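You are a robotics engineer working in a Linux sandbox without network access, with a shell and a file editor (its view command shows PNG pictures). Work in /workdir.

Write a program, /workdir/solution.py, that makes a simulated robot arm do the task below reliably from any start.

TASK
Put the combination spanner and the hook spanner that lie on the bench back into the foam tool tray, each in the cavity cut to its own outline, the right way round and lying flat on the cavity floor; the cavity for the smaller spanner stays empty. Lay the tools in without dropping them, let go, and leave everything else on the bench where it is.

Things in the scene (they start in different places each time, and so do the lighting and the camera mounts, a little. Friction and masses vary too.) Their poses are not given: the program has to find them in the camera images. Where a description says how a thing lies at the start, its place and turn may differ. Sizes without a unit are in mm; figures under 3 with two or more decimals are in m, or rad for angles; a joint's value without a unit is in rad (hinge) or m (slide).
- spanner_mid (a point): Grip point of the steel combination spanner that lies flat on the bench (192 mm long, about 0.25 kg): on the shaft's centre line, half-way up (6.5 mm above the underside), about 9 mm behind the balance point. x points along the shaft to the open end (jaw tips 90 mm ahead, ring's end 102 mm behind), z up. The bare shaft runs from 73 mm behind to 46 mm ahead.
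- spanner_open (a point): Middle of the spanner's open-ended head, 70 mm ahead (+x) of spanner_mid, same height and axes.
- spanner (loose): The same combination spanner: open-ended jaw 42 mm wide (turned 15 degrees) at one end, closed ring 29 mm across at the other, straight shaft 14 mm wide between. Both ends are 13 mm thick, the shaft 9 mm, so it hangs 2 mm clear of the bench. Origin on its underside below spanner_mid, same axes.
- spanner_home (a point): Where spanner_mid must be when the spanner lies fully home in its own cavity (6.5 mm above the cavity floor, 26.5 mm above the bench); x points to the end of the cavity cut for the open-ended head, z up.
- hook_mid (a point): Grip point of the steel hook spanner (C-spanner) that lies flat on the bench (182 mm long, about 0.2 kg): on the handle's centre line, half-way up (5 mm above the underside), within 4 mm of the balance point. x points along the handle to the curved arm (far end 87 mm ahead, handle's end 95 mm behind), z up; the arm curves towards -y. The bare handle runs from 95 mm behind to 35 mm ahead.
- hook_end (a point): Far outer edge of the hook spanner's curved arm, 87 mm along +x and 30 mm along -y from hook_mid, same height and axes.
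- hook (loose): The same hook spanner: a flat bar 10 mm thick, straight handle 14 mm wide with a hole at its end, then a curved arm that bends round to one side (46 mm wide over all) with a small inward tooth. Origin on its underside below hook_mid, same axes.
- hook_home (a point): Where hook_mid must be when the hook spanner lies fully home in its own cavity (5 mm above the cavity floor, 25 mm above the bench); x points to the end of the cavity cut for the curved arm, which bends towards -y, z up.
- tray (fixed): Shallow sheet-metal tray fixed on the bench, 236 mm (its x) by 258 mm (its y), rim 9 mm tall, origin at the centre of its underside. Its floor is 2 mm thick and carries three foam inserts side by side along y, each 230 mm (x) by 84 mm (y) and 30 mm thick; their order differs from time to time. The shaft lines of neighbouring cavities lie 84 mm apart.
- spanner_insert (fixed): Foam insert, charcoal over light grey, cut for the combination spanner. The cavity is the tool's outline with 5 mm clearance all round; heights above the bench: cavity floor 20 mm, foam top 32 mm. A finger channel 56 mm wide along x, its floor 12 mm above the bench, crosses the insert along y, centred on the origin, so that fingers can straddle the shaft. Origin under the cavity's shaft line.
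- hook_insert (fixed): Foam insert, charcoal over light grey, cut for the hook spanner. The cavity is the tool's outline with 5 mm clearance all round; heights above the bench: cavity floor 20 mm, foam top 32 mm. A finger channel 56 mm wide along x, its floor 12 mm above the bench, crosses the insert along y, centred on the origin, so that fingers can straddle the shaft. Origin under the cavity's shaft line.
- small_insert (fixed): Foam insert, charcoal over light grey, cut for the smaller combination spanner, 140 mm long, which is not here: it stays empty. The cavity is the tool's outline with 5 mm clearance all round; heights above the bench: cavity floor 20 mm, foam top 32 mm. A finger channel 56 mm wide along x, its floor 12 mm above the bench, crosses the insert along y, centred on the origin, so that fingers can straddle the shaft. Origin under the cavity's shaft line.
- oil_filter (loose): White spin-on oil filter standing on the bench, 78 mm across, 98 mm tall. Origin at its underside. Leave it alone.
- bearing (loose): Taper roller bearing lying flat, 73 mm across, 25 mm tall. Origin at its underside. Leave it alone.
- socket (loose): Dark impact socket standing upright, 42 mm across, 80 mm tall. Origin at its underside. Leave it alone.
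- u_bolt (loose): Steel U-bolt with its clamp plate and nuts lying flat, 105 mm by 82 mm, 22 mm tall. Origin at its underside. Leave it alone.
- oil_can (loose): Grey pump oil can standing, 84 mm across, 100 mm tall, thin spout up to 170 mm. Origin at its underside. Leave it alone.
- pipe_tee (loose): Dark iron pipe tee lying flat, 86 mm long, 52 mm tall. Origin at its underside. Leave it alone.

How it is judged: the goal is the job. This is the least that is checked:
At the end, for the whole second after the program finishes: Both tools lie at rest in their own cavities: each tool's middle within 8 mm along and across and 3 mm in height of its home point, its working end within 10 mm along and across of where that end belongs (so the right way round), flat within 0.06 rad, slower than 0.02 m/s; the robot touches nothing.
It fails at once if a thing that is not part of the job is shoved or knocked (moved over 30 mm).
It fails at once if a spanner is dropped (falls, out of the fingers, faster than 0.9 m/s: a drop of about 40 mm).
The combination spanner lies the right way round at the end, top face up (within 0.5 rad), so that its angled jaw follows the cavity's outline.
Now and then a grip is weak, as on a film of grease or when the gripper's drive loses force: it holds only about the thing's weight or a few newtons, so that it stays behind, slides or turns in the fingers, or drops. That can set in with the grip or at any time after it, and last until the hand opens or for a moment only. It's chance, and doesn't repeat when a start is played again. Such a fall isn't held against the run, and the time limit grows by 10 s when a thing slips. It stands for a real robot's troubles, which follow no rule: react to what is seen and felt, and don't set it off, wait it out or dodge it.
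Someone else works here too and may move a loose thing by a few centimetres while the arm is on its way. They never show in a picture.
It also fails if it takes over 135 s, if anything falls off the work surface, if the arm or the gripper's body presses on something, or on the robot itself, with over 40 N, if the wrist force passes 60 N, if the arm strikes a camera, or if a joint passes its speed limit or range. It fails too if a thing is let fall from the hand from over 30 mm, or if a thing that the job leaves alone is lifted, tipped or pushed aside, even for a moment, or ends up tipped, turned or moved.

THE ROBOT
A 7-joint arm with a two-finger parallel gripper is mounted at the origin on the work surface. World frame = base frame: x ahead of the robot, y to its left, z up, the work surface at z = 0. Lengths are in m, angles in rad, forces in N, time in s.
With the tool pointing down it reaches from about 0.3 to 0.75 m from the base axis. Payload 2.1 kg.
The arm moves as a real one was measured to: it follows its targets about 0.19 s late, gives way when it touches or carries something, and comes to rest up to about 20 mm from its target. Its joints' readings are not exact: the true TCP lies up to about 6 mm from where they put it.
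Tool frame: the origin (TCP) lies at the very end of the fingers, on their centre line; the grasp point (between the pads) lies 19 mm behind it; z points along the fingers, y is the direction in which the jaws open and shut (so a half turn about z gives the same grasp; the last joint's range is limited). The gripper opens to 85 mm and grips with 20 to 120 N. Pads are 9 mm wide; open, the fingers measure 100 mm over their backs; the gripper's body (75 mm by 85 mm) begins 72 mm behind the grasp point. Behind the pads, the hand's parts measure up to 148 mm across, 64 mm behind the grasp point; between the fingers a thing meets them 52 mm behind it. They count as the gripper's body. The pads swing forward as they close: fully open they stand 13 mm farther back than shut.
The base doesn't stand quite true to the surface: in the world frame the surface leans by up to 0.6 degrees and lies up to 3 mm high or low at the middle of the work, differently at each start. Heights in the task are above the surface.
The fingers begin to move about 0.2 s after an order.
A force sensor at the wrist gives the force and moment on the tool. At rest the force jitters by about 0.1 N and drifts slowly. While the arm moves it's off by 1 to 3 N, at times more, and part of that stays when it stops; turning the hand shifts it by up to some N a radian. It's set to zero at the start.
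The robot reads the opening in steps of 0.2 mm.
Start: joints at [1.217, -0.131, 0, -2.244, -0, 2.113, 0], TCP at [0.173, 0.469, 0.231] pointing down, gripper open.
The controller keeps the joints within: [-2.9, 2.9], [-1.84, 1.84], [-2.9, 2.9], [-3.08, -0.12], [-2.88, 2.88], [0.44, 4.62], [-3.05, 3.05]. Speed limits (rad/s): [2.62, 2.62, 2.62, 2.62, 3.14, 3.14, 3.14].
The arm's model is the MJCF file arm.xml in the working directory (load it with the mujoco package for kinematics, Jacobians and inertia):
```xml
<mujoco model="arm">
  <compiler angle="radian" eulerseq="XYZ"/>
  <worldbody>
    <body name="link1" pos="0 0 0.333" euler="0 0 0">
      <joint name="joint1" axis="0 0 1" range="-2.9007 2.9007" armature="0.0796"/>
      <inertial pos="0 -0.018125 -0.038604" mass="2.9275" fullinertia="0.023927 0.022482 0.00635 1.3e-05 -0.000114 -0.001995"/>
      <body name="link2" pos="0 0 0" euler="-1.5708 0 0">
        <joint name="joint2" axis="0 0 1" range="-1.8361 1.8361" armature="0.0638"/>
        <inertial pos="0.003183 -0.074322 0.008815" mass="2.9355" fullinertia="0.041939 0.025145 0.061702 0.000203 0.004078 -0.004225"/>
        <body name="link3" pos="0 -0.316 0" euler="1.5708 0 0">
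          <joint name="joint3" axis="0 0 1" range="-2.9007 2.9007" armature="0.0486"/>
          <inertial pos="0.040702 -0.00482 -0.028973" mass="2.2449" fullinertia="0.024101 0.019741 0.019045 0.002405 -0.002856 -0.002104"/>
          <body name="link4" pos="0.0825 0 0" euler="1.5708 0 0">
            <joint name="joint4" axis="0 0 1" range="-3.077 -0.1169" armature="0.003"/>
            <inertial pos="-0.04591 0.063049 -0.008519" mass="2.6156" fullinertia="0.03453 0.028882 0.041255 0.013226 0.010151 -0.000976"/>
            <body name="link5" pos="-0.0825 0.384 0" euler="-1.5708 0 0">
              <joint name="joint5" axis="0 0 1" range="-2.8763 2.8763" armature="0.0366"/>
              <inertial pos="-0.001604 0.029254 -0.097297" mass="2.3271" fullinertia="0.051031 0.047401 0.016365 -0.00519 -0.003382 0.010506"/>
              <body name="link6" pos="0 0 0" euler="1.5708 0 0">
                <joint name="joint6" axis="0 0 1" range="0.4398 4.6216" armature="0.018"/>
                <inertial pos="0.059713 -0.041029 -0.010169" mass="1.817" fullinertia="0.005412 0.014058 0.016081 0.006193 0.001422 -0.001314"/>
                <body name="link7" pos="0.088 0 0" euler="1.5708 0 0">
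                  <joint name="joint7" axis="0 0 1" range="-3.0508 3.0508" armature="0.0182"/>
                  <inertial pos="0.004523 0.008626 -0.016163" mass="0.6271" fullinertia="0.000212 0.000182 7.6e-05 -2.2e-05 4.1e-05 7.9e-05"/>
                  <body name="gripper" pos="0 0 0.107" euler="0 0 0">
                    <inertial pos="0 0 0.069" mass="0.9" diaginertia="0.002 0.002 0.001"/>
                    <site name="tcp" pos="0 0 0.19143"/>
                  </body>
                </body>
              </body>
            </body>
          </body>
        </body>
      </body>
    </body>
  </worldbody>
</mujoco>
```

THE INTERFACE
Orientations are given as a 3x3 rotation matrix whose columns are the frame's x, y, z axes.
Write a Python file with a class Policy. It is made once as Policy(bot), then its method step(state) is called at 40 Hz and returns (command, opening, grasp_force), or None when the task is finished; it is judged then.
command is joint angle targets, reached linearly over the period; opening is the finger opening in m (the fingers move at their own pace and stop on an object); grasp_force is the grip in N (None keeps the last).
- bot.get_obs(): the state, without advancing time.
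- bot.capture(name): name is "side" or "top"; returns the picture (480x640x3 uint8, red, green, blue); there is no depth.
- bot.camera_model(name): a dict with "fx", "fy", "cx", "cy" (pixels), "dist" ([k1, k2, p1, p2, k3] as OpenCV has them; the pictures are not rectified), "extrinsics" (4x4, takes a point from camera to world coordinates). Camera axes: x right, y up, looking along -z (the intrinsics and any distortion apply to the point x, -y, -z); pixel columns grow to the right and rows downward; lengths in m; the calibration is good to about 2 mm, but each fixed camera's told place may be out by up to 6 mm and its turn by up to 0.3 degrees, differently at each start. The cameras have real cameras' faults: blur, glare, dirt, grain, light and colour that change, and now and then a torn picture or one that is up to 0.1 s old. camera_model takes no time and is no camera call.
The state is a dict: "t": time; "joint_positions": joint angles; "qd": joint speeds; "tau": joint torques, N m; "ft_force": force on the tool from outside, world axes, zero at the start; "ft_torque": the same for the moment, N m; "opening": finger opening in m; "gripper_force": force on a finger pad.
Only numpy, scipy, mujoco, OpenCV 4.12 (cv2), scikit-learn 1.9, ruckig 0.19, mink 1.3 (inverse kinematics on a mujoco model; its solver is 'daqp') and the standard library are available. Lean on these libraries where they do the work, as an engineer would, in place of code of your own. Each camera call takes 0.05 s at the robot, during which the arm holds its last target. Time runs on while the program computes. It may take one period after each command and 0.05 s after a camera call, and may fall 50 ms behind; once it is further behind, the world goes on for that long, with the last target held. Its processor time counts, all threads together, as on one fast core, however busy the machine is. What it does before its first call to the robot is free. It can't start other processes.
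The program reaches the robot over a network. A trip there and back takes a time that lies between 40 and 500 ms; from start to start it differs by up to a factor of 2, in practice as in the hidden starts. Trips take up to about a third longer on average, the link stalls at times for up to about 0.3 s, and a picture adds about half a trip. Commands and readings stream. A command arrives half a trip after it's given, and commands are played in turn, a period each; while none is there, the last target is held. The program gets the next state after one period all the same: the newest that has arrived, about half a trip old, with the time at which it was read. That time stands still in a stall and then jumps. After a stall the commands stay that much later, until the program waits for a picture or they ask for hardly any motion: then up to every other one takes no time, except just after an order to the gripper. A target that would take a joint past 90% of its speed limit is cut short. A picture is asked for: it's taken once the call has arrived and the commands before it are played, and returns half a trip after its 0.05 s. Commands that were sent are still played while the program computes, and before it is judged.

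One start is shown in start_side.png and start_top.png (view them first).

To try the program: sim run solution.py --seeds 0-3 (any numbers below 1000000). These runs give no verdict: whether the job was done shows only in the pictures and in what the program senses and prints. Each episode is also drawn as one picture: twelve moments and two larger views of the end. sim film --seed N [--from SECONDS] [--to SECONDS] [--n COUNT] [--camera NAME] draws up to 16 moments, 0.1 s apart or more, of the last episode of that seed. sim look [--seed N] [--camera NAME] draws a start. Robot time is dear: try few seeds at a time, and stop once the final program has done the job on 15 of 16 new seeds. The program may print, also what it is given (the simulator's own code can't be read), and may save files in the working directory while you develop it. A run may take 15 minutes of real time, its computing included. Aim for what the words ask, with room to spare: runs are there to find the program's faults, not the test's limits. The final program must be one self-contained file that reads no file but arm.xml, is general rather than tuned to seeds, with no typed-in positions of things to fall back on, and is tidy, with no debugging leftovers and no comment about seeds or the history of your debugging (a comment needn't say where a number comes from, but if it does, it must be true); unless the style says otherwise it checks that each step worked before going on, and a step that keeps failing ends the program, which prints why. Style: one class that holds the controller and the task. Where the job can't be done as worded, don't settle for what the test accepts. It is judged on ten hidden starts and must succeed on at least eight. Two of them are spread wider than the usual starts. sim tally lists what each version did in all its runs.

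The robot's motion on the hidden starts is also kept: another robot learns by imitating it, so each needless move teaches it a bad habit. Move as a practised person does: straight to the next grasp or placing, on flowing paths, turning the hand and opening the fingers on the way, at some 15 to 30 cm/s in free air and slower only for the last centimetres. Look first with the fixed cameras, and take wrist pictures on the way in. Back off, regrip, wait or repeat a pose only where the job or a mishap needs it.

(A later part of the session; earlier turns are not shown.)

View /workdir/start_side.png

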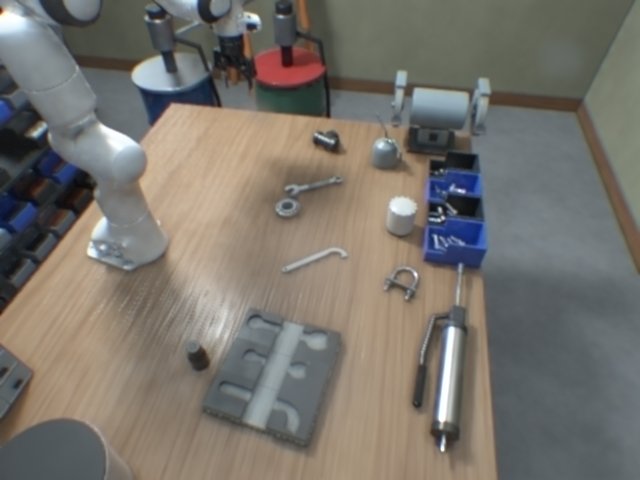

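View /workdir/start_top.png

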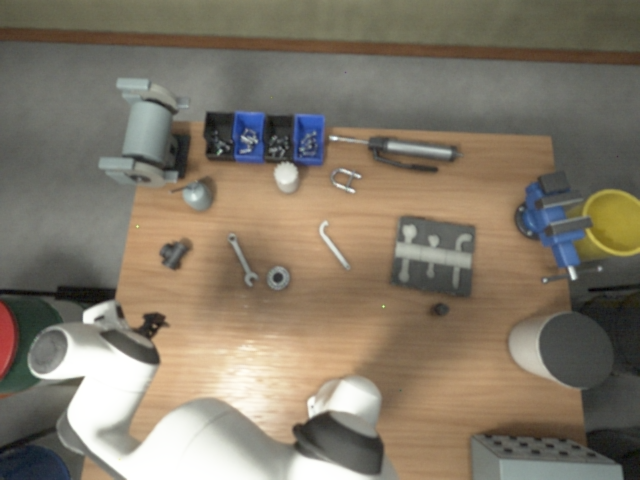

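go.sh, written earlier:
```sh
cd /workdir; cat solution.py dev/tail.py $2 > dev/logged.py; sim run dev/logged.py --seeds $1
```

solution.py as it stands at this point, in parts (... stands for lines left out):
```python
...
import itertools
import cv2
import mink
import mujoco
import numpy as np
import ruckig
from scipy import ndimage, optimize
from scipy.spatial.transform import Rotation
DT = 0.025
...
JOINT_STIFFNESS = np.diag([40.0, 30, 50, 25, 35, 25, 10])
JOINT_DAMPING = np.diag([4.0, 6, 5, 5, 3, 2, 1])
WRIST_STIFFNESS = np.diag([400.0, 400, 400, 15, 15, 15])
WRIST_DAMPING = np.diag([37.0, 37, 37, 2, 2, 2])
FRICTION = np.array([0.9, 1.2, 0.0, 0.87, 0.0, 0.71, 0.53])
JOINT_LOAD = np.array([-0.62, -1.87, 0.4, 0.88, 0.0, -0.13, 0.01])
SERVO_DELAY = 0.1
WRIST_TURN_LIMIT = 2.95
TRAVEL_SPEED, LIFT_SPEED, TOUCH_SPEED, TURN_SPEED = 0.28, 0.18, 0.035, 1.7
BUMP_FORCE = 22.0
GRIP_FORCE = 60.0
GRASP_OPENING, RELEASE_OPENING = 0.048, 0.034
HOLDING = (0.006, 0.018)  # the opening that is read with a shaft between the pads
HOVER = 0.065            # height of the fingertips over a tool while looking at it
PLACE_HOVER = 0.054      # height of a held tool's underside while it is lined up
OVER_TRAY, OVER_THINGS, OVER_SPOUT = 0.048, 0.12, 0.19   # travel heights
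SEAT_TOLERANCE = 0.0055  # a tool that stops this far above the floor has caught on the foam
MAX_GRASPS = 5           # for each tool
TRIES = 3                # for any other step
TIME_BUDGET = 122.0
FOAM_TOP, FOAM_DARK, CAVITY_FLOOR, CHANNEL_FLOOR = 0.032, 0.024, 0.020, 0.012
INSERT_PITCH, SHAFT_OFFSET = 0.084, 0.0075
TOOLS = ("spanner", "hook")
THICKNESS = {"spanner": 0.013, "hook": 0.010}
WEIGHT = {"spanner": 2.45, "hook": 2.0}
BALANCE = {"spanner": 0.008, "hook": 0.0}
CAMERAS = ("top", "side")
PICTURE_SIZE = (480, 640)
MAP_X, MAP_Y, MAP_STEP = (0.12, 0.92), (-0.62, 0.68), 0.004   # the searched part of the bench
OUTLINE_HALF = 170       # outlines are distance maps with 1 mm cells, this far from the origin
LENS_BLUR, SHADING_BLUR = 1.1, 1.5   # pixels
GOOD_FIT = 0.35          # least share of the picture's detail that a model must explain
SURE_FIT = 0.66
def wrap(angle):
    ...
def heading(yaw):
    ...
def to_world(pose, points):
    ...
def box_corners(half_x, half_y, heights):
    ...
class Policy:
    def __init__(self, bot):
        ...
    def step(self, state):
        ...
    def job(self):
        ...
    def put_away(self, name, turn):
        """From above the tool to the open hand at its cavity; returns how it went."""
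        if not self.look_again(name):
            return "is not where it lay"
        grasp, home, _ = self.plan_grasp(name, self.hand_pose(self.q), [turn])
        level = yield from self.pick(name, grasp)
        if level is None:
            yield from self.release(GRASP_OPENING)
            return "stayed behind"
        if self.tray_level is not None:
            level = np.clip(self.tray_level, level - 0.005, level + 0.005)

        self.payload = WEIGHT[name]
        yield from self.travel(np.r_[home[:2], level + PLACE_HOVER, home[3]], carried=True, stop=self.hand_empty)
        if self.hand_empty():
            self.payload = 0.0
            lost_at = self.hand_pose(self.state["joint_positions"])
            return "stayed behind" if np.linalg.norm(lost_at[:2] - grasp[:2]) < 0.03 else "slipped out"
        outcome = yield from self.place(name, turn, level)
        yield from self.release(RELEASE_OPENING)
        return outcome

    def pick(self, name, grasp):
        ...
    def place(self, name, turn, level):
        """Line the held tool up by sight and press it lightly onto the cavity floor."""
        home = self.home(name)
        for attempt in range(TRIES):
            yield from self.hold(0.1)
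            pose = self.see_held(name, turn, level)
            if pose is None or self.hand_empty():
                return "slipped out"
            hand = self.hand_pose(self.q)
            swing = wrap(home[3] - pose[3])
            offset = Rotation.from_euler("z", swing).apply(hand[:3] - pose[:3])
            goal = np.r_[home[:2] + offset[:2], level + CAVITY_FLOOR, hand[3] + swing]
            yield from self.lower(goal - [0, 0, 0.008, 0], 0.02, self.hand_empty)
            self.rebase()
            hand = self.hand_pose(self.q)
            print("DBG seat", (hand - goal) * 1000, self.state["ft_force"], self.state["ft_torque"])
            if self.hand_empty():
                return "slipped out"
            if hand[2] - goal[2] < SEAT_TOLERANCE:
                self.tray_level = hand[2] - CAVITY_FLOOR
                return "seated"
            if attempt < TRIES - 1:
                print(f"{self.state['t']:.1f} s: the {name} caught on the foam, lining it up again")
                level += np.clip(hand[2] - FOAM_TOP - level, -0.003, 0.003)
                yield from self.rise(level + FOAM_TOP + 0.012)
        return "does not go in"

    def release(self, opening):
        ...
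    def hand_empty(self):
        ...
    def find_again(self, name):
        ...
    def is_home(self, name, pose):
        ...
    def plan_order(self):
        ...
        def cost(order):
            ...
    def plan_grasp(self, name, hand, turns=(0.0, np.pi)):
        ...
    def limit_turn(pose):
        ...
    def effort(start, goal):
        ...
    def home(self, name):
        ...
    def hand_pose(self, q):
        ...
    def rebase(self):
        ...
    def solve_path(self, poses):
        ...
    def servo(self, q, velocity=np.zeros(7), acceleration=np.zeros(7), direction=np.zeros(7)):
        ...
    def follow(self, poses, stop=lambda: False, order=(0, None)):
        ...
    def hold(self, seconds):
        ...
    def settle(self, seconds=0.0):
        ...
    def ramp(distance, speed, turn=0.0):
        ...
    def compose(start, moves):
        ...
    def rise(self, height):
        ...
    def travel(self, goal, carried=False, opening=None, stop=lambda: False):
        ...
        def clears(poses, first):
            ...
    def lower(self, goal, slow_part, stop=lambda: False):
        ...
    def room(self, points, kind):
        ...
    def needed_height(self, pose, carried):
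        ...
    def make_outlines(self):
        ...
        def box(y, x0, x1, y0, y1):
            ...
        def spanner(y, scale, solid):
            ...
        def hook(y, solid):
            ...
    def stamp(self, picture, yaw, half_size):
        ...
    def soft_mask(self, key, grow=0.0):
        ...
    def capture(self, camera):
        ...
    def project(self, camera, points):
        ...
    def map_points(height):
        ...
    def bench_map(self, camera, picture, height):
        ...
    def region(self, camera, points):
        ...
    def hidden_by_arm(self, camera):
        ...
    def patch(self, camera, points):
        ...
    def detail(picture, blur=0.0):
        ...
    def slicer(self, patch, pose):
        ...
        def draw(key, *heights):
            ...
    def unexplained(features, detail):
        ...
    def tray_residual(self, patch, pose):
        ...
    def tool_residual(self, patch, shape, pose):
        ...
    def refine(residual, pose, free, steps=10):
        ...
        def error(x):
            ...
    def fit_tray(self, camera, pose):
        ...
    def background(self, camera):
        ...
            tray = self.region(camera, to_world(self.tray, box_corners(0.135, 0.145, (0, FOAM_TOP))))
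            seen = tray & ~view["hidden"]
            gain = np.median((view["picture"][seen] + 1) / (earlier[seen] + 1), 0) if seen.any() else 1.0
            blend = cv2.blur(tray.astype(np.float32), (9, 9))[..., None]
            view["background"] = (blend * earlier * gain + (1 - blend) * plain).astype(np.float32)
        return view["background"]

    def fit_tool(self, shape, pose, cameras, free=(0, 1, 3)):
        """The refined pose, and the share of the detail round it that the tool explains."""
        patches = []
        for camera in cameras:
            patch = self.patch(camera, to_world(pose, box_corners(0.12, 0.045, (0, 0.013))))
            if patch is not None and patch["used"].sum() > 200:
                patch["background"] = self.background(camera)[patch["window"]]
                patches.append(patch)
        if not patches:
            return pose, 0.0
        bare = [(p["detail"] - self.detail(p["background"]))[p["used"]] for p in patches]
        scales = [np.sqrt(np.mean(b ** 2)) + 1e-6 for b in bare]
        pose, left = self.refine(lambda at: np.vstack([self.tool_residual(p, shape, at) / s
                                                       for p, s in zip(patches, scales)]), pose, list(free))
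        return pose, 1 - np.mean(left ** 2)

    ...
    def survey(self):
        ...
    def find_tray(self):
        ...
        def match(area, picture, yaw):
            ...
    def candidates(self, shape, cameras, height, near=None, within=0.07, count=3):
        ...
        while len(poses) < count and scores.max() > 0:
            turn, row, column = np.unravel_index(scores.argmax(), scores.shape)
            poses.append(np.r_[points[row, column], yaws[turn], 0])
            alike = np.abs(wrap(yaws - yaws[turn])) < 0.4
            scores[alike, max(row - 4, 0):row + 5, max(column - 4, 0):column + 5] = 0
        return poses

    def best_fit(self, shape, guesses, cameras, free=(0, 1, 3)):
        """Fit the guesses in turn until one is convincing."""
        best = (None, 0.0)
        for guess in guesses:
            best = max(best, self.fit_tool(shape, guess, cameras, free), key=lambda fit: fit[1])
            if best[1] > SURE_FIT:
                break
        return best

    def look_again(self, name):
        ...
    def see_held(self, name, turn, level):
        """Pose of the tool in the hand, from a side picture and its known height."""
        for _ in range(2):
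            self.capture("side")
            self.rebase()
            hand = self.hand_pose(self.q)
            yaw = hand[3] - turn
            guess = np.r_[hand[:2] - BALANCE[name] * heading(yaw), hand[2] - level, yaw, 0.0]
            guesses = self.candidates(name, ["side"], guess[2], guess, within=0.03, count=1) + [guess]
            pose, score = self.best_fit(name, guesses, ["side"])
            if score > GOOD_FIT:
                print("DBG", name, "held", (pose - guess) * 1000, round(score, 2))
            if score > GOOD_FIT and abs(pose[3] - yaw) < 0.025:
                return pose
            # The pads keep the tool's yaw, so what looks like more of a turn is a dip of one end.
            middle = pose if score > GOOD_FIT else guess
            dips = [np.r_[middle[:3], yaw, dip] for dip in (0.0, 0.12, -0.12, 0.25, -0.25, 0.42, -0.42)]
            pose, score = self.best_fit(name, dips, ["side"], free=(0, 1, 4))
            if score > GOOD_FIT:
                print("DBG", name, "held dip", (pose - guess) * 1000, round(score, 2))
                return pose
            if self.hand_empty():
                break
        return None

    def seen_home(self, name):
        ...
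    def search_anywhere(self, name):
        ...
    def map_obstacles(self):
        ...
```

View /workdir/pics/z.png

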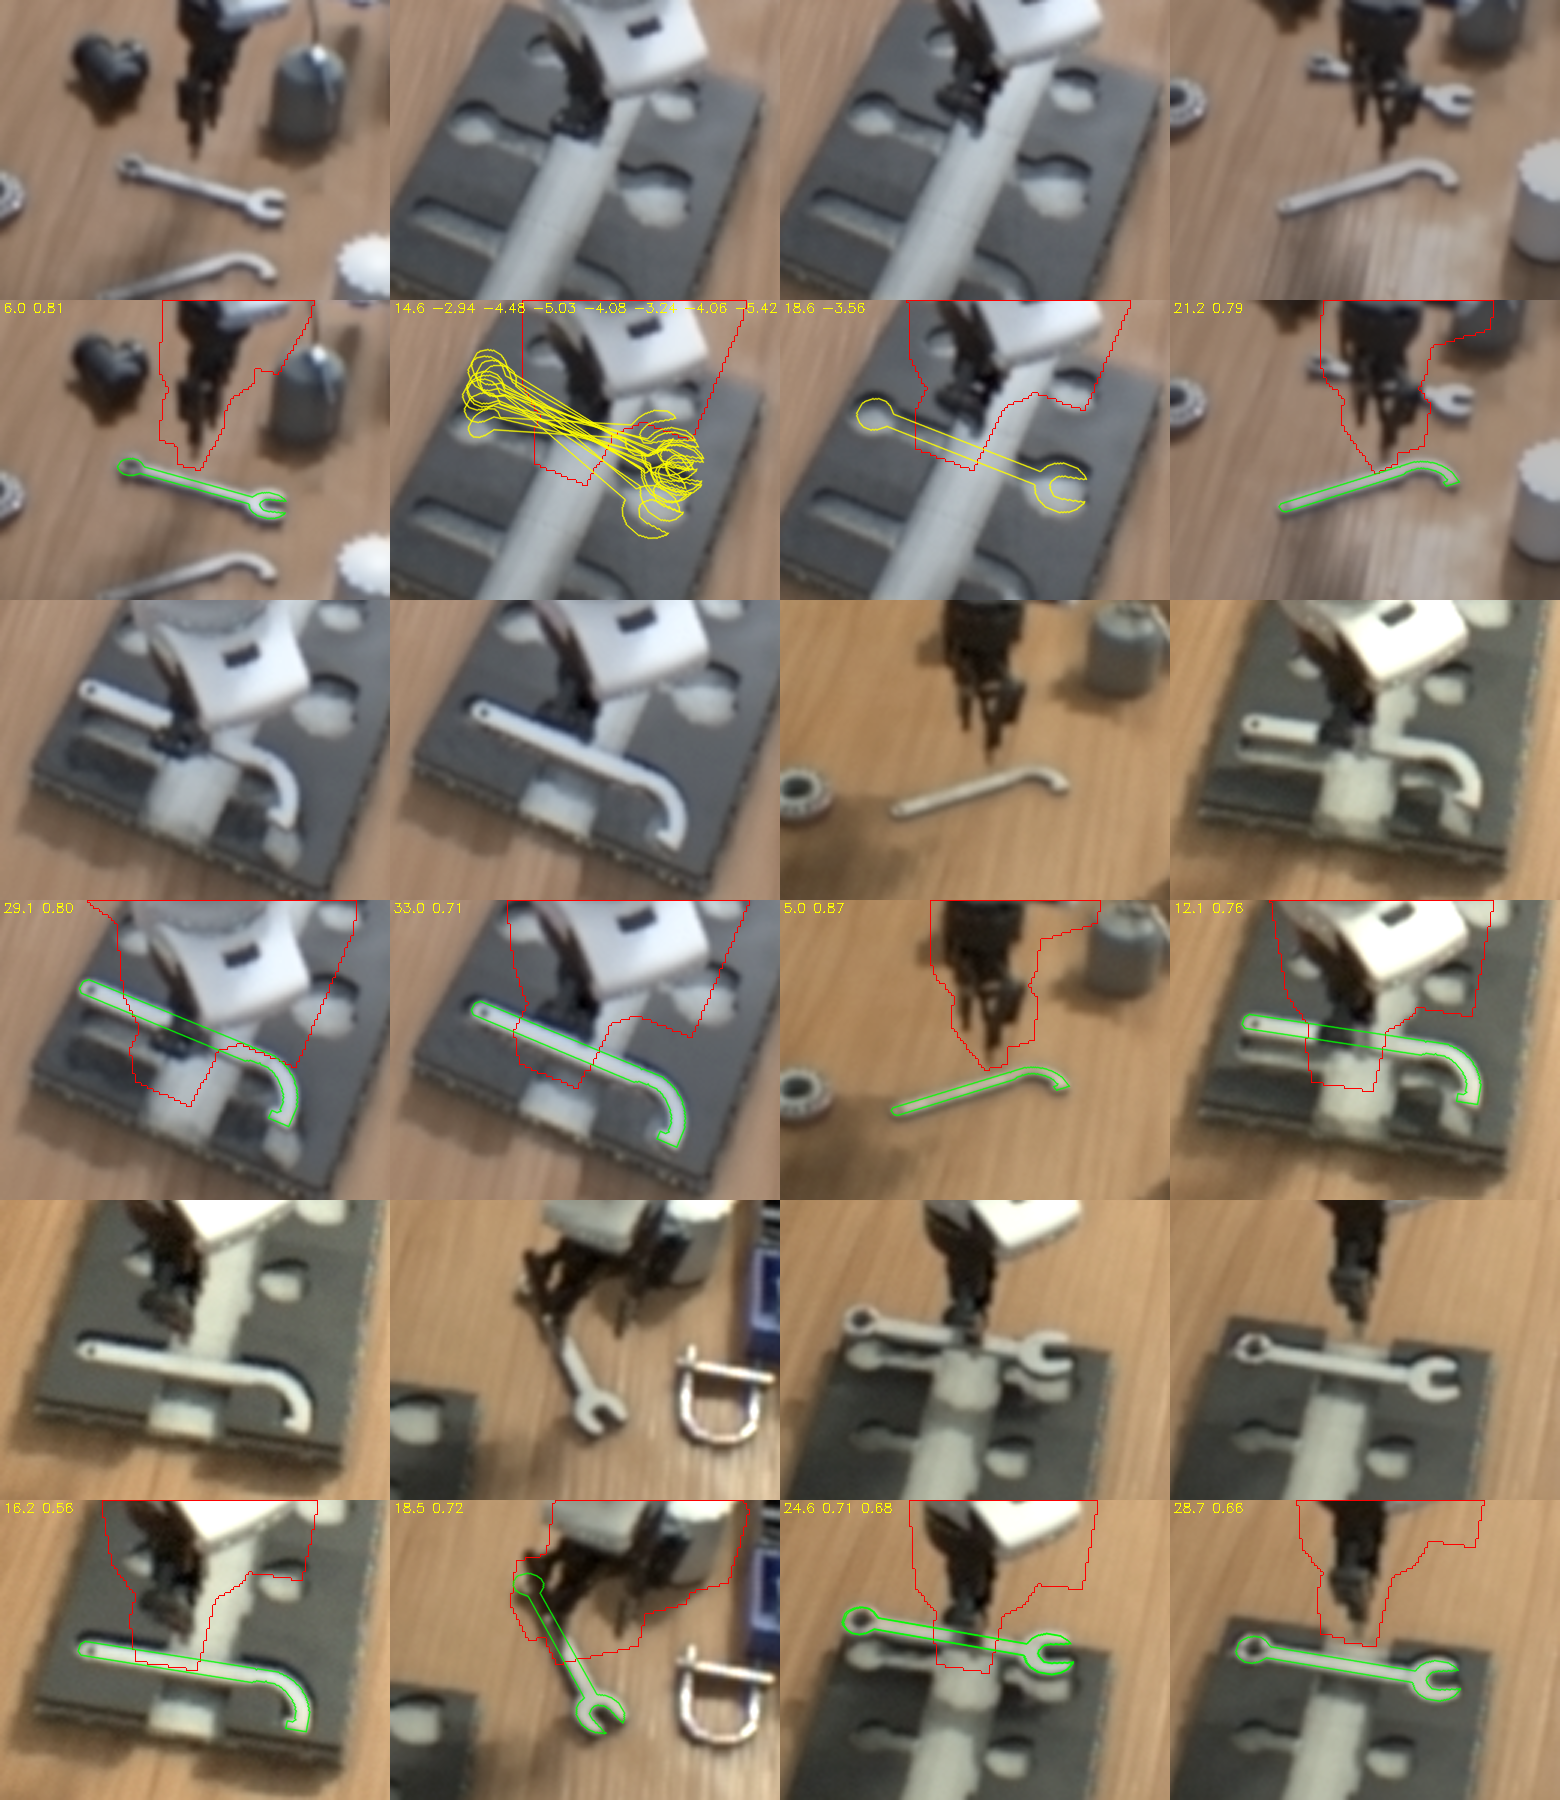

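```bash
cd /workdir; python - <<'E'
s=open('solution.py').read()
i=s.index('            if score > GOOD_FIT and abs(pose[3] - yaw) < 0.025'); j=s.index('            if self.hand_empty():\n                break')
s=s[:i]+'''            if score < GOOD_FIT or abs(pose[3] - yaw) > 0.025:
                # A dip of one end looks much like a turn in the pads: take the better fit.
                middle = pose if score > GOOD_FIT else guess
                dips = [np.r_[middle[:3], yaw, dip] for dip in (0.0, 0.12, -0.12, 0.25, -0.25, 0.42, -0.42)]
                dipped, dipped_score = self.best_fit(name, dips, ["side"], (0, 1, 4), min(max(score - 0.1, 0.5), SURE_FIT))
                print("DBG dip", dipped, dipped_score)
                if dipped_score > score + 0.02 - 0.5 * abs(wrap((middle[3] - yaw))):
                    pose, score = dipped, dipped_score
            if score > GOOD_FIT:
                return pose
'''+s[j:]
s=s.replace('cameras, free=(0, 1, 3)):\n        """Fit the guesses','cameras, free=(0, 1, 3), enough=SURE_FIT):\n        """Fit the guesses').replace('best[1] > SURE_FIT','best[1] > enough')
open('solution.py','w').write(s)
E
sh dev/go.sh 4-7
```

```text
seed 4: ran (29.68 s, 1.56 s of it while the program computed)
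  peaks (forces smoothed over 0.04 s; joint_speed as a share of its limit): {'wrist_N': 9.85, 'joint_speed': 0.4}
  printed:
    DBG tray ('spanner', 'hook', 'small') [-1.97  0.86  0.   -1.91  0.  ] [0.72 0.63]
    DBG spanner [0.52 0.15 0.   5.25 0.  ] 0.75
    DBG hook [0.59 0.28 0.   6.2  0.  ] 0.71
    DBG hook relook [-0.34  0.73  0.    5.1   0.  ] 0.58
    DBG touch [3.49 1.9  2.16 0.72] [-2.58  2.92  8.88]
    DBG grip 0.010184 60.30296287994133
    DBG hook held [-2.07  3.11  0.    3.68  0.  ] 0.53
    DBG seat [ 4.06 -0.39  0.51  0.28] [-0.72  5.02  2.78] [ 0.3   0.5  -0.06]
    DBG hook home [ 3.27 -1.17  0.   -5.52  0.  ] 0.51
    DBG spanner relook [-0.56  0.7   0.    2.76  0.  ] 0.68
    DBG touch [ 4.06  0.3   2.15 -0.06] [0.27 4.81 8.59]
    DBG grip 0.010184 60.117518448614646
    DBG spanner held [-3.86  3.31  0.   -7.62  0.  ] 0.61
    DBG seat [ 3.7  -0.79  0.89  0.32] [-0.42  5.13  2.08] [ 0.29  0.45 -0.05]
    DBG spanner home [ 3.93 -1.1   0.    2.02  0.  ] 0.52
    Both tools lie in their cavities.
    /workdir/data/r_1799223906659.pkl
seed 5: ran (33.47 s, 2.08 s of it while the program computed)
  peaks (forces smoothed over 0.04 s; joint_speed as a share of its limit): {'wrist_N': 9.48, 'joint_speed': 0.48}
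  printed:
    DBG tray ('small', 'spanner', 'hook') [-4.6   4.02  0.   -8.19  0.  ] [0.82 0.63]
    DBG spanner [0.53 0.26 0.   1.39 0.  ] 0.68
    DBG hook [0.59 0.01 0.   2.31 0.  ] 0.71
    DBG spanner relook [ -0.13   2.93   0.   -16.5    0.  ] 0.6
    DBG touch [2.89 0.85 0.78 0.22] [-2.42 -1.97  6.97]
    DBG grip 0.010184 60.0205328426091
    DBG spanner held [-8.88  7.33  0.    5.89  0.  ] 0.66
    DBG seat [ 2.75 -0.51 -3.83  1.1 ] [ 2.34 -0.5  -0.  ] [ 0.31  0.02 -0.04]
    DBG spanner home [ 2.74 -1.85  0.   -0.69  0.  ] 0.63
    DBG hook relook [-2.3   2.97  0.    4.68  0.  ] 0.59
    DBG touch [ 1.96 -0.79 -1.49  0.14] [-3.84 -2.74  5.88]
    22.4 s: the grip on the hook is weak, gripping again
    DBG grip 0.010032000000000001 60.47961575881345
    DBG hook held [-11.41   9.5    0.    -7.51   0.  ] 0.58
    DBG seat [2.66 0.32 0.71 0.61] [0.87 0.51 3.09] [ 0.51  0.38 -0.13]
    DBG hook home [ 2.53 -2.19  0.    7.85  0.  ] 0.49
    Both tools lie in their cavities.
    /workdir/data/r_1799223914942.pkl
seed 6: ran (32.17 s, 1.87 s of it while the program computed)
  peaks (forces smoothed over 0.04 s; joint_speed as a share of its limit): {'wrist_N': 9.02, 'joint_speed': 0.39}
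  printed:
    DBG tray ('hook', 'spanner', 'small') [-1.86 -5.84  0.    6.61  0.  ] [0.46 0.67]
    DBG spanner [0.52 0.37 0.   1.4  0.  ] 0.75
    DBG hook [0.58 0.18 0.   1.91 0.  ] 0.73
    DBG spanner relook [-0.3   0.71  0.    3.71  0.  ] 0.79
    DBG touch [2.68 2.52 2.72 0.45] [-2.86 -0.83  8.1 ]
    8.0 s: the grip on the spanner is weak, gripping again
    DBG grip 0.010184 60.56205951186712
    DBG spanner held [-8.04  6.92  0.   -3.7   0.  ] 0.69
    DBG seat [ 2.92 -0.91 -1.42  0.3 ] [ 1.06 -2.53  1.07] [0.18 0.32 0.1 ]
    DBG spanner home [ 3.3  -2.25  0.   -5.35  0.  ] 0.59
    DBG hook relook [-1.81  5.82  0.    1.95  0.  ] 0.83
    DBG touch [3.83 0.19 1.84 0.04] [-3.3  -8.15  8.31]
    DBG grip 0.010184 60.32208832686739
    DBG hook held [-7.2   7.18  0.   -0.25  0.  ] 0.69
    DBG seat [ 2.89 -1.2  -0.17  0.27] [-6.37 -2.14  1.97] [-0.04  0.33  0.06]
    DBG hook home [ 2.59 -2.    0.   -1.14  0.  ] 0.57
    Both tools lie in their cavities.
    /workdir/data/r_1799223912129.pkl
seed 7: ran (32.04 s, 2.15 s of it while the program computed)
  peaks (forces smoothed over 0.04 s; joint_speed as a share of its limit): {'wrist_N': 11.87, 'joint_speed': 0.68}
  printed:
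    DBG tray ('hook', 'small', 'spanner') [ 2.2  -1.71  0.   -5.58  0.  ] [0.71 0.6 ]
    DBG spanner [0.51 0.06 0.   3.43 0.  ] 0.8
    DBG hook [0.56 0.23 0.   2.11 0.  ] 0.73
    DBG hook relook [-2.02  2.19  0.    8.16  0.  ] 0.75
    DBG touch [2.12 0.25 3.05 0.27] [-5.25 -0.19  9.73]
    DBG grip 0.010184 60.1633333281643
    DBG hook held [-7.98  8.48  0.    3.09  0.  ] 0.77
    DBG seat [ 3.34 -0.71 -3.67  0.46] [-0.87 -2.96  0.03] [-0.01  0.05 -0.02]
    DBG hook home [ 2.59 -2.44  0.    7.55  0.  ] 0.63
    DBG spanner relook [ 0.02  0.7   0.   -2.4   0.  ] 0.81
    DBG touch [ 2.75 -0.51  0.78 -0.82] [-8.29 -0.56  8.96]
    DBG grip 0.010184 59.76430221584451
    DBG spanner held [ -7.97   4.98   0.   -35.64   0.  ] 0.56
    DBG dip [ 0.62 -0.16  0.05 -0.13  0.05] 0.5466027953565578
    DBG seat [ 4.62 -0.27  1.41  0.57] [-1.57 -3.04  2.35] [ 0.04  0.25 -0.02]
    DBG spanner home [ 5.03  0.25  0.   13.7   0.  ] 0.57
    Both tools lie in their cavities.
    /workdir/data/r_1799223910302.pkl
seed 4 drawn, picture: /workdir/pics/film_18_4.png
seed 5 drawn, picture: /workdir/pics/film_18_5.png
seed 6 drawn, picture: /workdir/pics/film_18_6.png
seed 7 drawn, picture: /workdir/pics/film_18_7.png
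4 run
```

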